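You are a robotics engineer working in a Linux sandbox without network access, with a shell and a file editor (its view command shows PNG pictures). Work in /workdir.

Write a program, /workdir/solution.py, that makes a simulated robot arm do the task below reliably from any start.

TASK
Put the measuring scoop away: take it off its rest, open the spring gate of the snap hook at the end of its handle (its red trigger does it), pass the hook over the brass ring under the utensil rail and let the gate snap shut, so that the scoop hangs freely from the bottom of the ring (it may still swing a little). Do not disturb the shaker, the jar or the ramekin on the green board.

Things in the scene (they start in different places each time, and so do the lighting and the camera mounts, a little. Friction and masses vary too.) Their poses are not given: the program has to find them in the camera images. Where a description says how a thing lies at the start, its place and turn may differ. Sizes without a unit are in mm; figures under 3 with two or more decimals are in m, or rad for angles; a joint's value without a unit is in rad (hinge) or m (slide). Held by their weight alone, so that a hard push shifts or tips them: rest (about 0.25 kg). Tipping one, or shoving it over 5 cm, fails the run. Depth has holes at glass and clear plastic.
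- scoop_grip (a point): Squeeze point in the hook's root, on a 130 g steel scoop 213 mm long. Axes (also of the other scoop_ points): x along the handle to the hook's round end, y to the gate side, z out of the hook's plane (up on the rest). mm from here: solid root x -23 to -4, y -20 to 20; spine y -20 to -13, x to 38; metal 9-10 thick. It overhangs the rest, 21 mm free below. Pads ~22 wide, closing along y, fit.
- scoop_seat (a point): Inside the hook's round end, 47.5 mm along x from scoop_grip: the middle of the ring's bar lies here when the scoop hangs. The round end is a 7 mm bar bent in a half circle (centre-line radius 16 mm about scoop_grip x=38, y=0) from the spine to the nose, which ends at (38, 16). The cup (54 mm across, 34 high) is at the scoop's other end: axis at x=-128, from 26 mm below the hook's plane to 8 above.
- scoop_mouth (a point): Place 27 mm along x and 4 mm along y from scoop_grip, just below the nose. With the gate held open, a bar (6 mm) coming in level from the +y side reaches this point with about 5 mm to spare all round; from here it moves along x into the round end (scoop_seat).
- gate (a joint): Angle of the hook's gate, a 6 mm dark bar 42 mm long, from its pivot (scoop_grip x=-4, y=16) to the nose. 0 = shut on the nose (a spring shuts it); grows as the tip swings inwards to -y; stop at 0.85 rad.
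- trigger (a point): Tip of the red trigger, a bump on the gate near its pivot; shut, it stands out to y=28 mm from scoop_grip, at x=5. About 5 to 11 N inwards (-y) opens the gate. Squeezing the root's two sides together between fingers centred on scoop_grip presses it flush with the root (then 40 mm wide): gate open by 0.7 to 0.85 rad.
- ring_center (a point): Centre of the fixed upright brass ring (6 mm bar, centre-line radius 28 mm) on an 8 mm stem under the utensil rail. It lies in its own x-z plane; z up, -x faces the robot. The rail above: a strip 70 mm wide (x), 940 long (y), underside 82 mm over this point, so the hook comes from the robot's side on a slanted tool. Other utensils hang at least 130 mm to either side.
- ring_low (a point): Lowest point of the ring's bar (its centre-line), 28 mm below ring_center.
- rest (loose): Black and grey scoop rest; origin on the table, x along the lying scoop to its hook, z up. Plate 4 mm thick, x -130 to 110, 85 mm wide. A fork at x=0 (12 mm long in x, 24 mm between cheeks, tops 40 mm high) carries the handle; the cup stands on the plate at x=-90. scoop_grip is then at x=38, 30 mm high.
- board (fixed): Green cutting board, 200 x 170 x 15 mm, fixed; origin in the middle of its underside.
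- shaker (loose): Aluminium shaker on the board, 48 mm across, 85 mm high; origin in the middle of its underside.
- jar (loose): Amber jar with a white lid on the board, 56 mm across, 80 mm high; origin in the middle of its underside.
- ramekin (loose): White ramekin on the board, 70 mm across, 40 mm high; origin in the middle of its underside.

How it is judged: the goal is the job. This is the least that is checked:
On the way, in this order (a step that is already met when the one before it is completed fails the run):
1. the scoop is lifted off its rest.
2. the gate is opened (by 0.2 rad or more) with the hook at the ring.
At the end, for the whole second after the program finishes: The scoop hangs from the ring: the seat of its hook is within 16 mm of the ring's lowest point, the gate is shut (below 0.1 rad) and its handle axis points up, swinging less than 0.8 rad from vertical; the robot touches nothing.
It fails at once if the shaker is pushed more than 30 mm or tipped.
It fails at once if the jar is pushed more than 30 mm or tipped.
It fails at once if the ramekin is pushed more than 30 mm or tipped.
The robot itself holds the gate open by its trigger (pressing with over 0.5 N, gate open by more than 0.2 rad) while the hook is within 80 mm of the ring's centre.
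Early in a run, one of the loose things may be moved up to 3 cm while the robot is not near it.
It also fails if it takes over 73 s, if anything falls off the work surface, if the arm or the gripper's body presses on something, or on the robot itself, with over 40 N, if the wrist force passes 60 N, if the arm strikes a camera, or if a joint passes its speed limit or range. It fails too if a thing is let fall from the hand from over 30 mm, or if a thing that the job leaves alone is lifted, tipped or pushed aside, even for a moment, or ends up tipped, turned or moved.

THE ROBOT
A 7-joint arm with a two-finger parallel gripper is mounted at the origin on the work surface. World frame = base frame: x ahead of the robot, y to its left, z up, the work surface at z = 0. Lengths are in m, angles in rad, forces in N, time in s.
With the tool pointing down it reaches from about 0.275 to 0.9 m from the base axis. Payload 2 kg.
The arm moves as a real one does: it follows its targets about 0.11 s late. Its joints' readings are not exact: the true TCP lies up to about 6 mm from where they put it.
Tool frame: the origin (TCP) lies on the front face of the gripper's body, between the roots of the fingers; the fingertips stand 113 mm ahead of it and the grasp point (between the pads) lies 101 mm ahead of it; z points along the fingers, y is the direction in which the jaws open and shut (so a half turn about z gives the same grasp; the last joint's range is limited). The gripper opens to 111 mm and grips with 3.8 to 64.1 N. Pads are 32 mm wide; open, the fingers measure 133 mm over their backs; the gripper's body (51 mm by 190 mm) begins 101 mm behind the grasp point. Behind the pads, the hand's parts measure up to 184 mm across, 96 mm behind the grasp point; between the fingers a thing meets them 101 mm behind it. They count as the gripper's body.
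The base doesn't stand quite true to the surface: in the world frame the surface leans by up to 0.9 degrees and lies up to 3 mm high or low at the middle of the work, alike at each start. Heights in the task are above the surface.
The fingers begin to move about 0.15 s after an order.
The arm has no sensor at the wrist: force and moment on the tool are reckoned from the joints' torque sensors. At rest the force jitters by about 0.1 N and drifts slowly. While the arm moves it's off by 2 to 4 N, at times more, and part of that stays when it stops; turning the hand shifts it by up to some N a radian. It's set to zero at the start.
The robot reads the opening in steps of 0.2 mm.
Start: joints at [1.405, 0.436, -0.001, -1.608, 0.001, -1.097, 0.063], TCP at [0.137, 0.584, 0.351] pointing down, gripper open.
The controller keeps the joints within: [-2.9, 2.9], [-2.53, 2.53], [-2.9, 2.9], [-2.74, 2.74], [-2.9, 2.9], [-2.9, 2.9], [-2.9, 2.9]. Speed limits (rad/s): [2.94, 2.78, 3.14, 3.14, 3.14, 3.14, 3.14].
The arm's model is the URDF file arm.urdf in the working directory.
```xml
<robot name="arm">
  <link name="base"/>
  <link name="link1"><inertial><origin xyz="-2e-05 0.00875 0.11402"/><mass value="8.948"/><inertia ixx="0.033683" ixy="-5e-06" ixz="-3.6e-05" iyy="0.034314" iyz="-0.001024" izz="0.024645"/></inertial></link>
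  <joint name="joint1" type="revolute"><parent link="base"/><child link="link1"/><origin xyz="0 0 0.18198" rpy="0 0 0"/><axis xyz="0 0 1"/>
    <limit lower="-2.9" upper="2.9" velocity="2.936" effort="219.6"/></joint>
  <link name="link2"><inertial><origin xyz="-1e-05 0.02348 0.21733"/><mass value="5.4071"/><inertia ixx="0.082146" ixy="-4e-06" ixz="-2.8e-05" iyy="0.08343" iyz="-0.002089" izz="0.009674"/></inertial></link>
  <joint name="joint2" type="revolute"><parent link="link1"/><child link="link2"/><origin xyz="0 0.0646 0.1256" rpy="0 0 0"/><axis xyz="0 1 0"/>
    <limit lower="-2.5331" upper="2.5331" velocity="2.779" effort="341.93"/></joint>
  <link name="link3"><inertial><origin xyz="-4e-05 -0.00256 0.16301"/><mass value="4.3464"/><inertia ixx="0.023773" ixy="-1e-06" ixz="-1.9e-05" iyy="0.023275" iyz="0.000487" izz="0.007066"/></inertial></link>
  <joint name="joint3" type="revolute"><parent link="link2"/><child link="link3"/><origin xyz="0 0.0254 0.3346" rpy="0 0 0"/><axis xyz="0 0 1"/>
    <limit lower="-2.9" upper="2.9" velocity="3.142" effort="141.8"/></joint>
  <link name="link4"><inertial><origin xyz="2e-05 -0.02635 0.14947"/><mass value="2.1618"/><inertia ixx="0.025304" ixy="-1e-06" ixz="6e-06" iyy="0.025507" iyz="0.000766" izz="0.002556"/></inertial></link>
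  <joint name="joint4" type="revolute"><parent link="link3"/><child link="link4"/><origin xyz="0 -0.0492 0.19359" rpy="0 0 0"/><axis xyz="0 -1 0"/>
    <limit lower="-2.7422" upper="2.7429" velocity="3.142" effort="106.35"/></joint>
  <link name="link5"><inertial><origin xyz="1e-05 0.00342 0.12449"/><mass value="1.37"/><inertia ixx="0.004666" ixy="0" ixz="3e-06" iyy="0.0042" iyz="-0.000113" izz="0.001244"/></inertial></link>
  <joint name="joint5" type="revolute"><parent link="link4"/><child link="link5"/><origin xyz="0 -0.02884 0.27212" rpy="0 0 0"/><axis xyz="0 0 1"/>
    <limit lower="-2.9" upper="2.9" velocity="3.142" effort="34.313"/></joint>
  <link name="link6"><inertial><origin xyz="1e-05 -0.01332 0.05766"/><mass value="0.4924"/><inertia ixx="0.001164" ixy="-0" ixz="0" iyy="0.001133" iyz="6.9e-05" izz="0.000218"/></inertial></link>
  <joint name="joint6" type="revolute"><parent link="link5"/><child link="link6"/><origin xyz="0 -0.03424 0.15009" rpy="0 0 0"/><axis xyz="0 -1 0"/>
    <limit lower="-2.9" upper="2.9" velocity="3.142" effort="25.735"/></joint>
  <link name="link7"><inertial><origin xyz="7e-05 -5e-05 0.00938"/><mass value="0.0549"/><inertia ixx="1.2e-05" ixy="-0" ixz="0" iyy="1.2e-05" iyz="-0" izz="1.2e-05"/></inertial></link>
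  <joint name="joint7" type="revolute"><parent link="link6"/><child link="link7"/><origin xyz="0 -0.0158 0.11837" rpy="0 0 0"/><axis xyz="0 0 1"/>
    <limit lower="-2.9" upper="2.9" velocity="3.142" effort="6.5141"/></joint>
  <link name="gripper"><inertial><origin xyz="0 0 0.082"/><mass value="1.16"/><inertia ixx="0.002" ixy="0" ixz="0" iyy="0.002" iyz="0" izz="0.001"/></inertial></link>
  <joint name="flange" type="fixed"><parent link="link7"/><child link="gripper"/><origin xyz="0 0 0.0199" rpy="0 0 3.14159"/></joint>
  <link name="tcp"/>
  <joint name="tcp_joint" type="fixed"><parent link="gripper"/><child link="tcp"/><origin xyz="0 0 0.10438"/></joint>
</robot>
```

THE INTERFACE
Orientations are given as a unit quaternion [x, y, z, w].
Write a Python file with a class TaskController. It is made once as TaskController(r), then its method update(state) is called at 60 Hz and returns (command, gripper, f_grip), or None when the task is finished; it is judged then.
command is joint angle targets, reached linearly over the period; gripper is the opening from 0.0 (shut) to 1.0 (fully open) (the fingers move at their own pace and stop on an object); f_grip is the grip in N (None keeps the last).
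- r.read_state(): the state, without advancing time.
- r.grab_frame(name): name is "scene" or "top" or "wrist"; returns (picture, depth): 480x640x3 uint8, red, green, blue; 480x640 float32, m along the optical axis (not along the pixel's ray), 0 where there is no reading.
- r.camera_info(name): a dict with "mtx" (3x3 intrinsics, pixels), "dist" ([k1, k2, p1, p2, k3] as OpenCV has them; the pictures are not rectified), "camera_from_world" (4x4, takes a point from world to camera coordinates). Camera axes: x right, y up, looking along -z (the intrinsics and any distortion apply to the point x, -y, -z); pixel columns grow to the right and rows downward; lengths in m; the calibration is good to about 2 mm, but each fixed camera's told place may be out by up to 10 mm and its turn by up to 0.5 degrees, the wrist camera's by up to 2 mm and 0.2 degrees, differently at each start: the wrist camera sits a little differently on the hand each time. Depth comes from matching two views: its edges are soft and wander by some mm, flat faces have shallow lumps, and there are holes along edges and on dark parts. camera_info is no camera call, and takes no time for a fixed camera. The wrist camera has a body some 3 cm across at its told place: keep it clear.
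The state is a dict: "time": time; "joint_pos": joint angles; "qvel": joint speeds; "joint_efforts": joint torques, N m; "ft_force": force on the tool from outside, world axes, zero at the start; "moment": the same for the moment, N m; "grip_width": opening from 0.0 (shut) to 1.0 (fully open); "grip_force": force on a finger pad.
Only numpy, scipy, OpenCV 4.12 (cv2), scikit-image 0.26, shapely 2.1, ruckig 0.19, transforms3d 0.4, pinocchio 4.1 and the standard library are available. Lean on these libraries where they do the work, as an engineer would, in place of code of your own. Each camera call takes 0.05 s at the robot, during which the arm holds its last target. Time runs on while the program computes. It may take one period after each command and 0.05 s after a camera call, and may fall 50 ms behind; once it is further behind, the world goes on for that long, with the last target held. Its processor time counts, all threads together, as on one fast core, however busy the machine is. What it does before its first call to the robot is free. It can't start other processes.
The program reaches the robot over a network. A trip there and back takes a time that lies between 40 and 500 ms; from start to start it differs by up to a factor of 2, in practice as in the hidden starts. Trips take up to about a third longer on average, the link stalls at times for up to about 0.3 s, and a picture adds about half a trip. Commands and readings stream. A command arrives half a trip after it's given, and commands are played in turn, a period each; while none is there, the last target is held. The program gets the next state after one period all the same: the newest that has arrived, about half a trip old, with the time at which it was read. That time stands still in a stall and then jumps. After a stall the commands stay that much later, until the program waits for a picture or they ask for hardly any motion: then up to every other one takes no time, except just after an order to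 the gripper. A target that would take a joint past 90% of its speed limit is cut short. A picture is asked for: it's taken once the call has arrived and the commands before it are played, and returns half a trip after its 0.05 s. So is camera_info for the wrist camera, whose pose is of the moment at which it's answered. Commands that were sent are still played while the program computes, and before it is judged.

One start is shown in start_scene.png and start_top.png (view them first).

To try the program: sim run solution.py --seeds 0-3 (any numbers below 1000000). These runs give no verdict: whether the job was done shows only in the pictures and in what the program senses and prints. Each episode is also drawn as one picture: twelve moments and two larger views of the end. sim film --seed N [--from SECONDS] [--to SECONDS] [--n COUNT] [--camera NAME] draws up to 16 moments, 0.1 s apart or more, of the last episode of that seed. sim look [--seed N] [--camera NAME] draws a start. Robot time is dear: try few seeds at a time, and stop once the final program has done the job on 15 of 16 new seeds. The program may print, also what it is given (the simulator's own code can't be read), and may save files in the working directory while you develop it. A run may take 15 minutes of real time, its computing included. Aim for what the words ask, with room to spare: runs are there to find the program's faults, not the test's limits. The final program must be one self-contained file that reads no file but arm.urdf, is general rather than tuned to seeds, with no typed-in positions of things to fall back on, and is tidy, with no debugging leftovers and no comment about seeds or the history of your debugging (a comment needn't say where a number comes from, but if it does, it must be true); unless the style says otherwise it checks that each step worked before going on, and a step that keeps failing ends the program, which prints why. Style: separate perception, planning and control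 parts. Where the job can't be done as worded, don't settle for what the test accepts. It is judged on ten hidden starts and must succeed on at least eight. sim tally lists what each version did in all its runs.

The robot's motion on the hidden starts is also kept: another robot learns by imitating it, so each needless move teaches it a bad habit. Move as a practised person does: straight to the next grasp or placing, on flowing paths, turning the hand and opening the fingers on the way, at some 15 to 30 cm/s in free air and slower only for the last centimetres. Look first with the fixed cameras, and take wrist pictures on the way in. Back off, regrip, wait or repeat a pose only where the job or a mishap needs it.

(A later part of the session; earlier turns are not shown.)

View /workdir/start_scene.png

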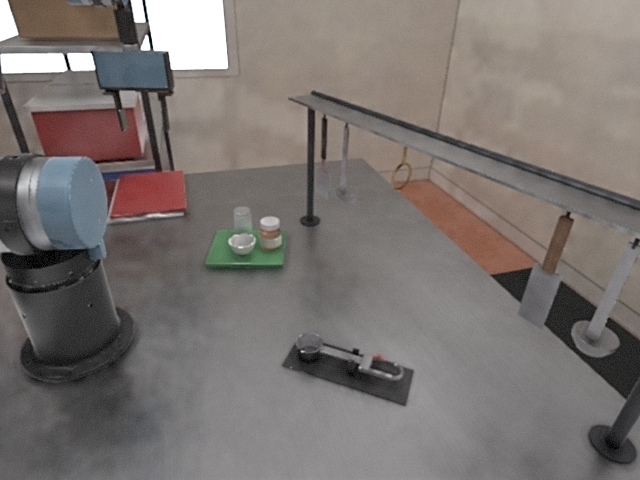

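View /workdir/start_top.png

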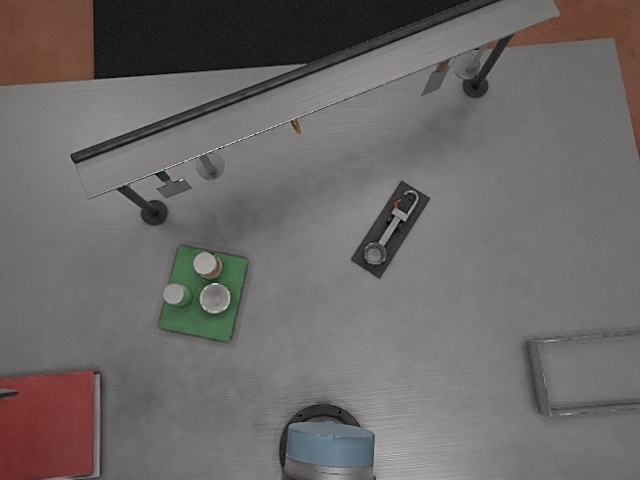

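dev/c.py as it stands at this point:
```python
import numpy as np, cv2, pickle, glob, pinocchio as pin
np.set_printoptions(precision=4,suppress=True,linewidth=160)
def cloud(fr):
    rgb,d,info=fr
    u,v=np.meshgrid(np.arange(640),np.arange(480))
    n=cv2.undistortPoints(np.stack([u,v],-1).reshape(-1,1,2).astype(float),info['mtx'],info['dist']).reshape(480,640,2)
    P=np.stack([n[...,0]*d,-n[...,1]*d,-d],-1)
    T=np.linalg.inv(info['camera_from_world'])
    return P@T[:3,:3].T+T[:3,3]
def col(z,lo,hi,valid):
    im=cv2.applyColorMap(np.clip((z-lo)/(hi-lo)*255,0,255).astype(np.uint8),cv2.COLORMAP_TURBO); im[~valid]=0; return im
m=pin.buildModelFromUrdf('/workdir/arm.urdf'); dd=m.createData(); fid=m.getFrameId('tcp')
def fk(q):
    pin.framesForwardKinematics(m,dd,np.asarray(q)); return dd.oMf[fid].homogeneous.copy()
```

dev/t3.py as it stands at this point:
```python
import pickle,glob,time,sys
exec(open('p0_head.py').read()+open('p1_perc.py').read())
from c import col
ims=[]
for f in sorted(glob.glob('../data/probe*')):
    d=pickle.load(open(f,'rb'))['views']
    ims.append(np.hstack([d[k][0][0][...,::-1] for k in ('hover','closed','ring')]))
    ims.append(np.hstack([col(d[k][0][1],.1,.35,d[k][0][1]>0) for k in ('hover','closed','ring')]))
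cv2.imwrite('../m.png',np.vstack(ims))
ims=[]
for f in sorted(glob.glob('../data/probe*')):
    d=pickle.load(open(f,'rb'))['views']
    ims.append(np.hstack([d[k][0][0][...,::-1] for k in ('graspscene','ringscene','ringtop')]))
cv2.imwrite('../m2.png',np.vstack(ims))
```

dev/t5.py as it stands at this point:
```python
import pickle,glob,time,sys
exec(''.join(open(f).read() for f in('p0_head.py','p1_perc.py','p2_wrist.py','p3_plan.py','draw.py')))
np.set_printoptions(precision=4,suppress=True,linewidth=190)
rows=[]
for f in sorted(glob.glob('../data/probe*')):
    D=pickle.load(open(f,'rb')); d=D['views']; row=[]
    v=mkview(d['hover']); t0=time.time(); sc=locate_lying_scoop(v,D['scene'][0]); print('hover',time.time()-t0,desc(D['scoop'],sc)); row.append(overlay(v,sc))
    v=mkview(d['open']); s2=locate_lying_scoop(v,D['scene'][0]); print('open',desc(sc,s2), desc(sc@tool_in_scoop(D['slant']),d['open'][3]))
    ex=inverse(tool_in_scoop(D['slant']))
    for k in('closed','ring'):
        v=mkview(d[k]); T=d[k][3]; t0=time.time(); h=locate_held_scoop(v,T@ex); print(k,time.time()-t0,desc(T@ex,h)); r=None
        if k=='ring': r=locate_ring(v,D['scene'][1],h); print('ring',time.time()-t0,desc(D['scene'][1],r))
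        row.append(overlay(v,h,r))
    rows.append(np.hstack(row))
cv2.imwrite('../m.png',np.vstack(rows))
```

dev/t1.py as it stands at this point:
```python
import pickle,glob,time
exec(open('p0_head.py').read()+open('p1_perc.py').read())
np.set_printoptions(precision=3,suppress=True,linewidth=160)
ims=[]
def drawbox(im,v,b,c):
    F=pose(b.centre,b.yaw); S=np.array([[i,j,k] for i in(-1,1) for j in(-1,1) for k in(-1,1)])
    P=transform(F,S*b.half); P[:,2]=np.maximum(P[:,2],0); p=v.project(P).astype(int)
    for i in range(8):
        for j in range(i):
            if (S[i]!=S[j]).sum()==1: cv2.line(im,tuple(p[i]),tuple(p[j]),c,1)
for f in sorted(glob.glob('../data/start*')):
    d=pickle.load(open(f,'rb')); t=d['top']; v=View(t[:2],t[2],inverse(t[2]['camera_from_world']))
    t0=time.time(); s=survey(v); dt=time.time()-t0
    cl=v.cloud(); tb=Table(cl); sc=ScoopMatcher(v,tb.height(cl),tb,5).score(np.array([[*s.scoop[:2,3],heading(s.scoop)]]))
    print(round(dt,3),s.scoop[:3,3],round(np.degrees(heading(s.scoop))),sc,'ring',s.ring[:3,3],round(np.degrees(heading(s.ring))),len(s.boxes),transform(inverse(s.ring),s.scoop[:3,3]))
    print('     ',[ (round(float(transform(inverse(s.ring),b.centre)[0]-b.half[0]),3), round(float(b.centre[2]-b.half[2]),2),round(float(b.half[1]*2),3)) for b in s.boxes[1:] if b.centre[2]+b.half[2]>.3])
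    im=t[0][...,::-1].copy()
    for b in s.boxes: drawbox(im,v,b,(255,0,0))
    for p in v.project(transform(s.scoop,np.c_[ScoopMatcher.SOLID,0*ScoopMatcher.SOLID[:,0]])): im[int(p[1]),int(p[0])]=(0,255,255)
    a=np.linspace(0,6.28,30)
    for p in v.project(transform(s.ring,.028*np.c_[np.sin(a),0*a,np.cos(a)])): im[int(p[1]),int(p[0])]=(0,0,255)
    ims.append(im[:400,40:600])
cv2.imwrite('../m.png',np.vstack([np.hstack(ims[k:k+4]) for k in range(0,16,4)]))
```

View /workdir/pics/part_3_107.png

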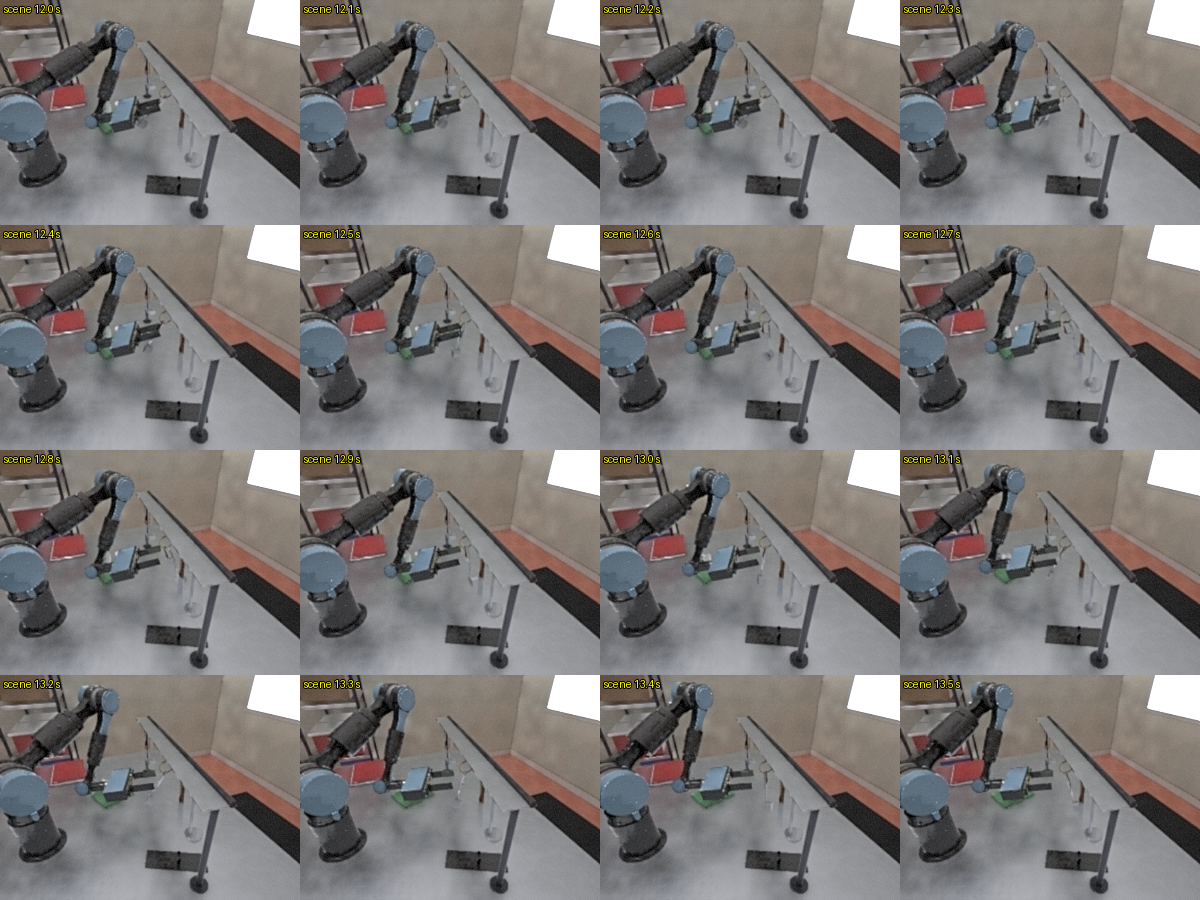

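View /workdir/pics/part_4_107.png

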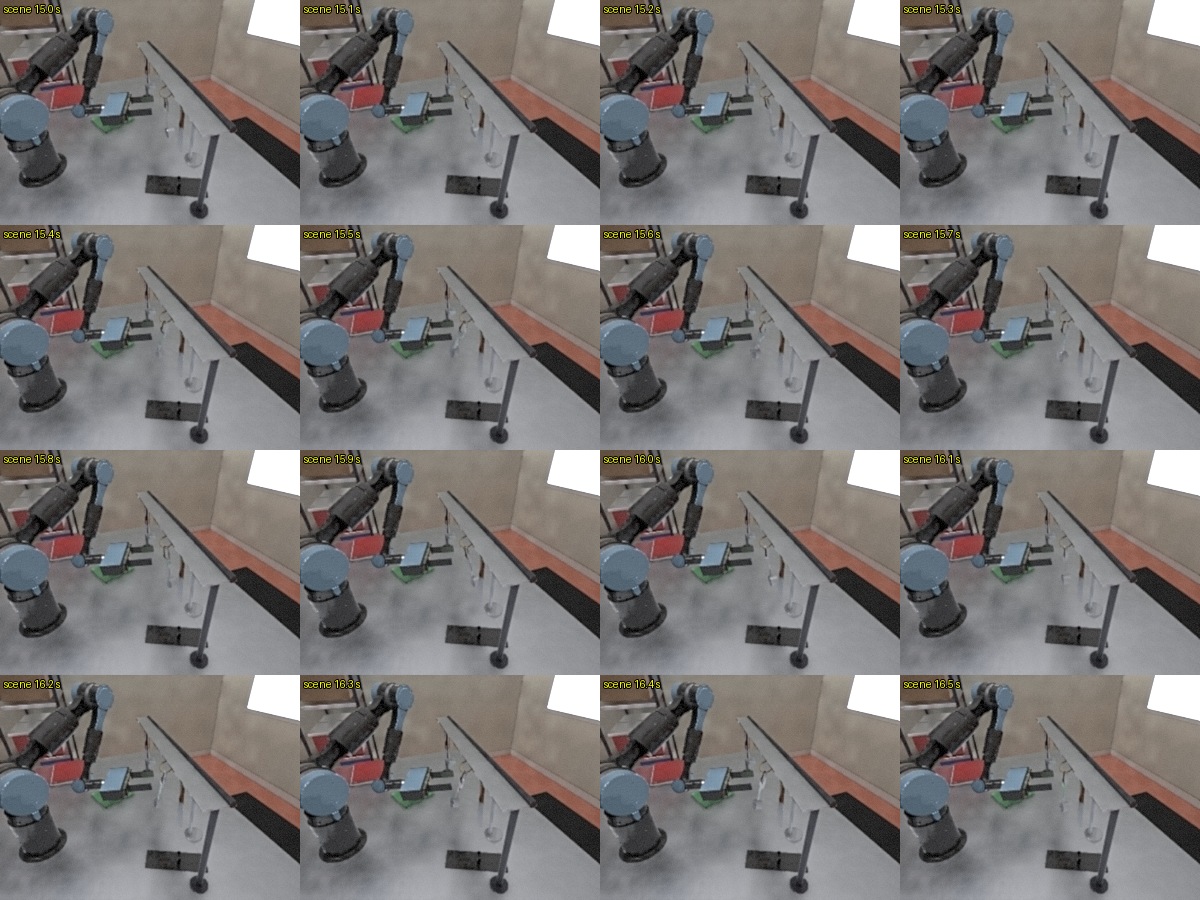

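```bash
cd /workdir/dev; cat > t6.py <<'E'
import pickle,glob,time,sys
exec(''.join(open(f).read() for f in('p0_head.py','p1_perc.py','p2_wrist.py','p3_plan.py','draw.py')))
from c import col
rows=[]
for f in np.array(sorted(glob.glob('../data/start*')))[[0,4,7,9,13]]:
    d=pickle.load(open(f,'rb')); row=[]
    for n in('top','scene'):
        t=d[n]; v=View(t[:2],Lens(t[2]),inverse(t[2]['camera_from_world']))
        if n=='top': tb=Table(v.cloud); rail,ends=find_rail(v.cloud,tb.height(v.cloud),tb)
        L=transform(inverse(rail),v.cloud); ok=(abs(L[...,0])<.05)&(abs(L[...,1])<.49)&(L[...,2]<0.01)&(L[...,2]>-.385)
        C=col(np.nan_to_num(L[...,0]),-.03,.05,ok); im=np.full((400,1000,3),255,np.uint8)
        o=np.argsort(-L[ok][:,0])
        for a in(0,1):
          for b in(0,1): im[((.01-L[ok][o,2])*1000).astype(int)+a,((.5-L[ok][o,1])*1000).astype(int)+b]=C[ok][o]
        for h in(.1,.15,.2): im[int((.388-h)*1000),::3]=0
        row.append(im)
    rows.append(np.hstack(row))
cv2.imwrite('../m.png',np.vstack(rows))
E
python3 t6.py
```

View /workdir/m.png

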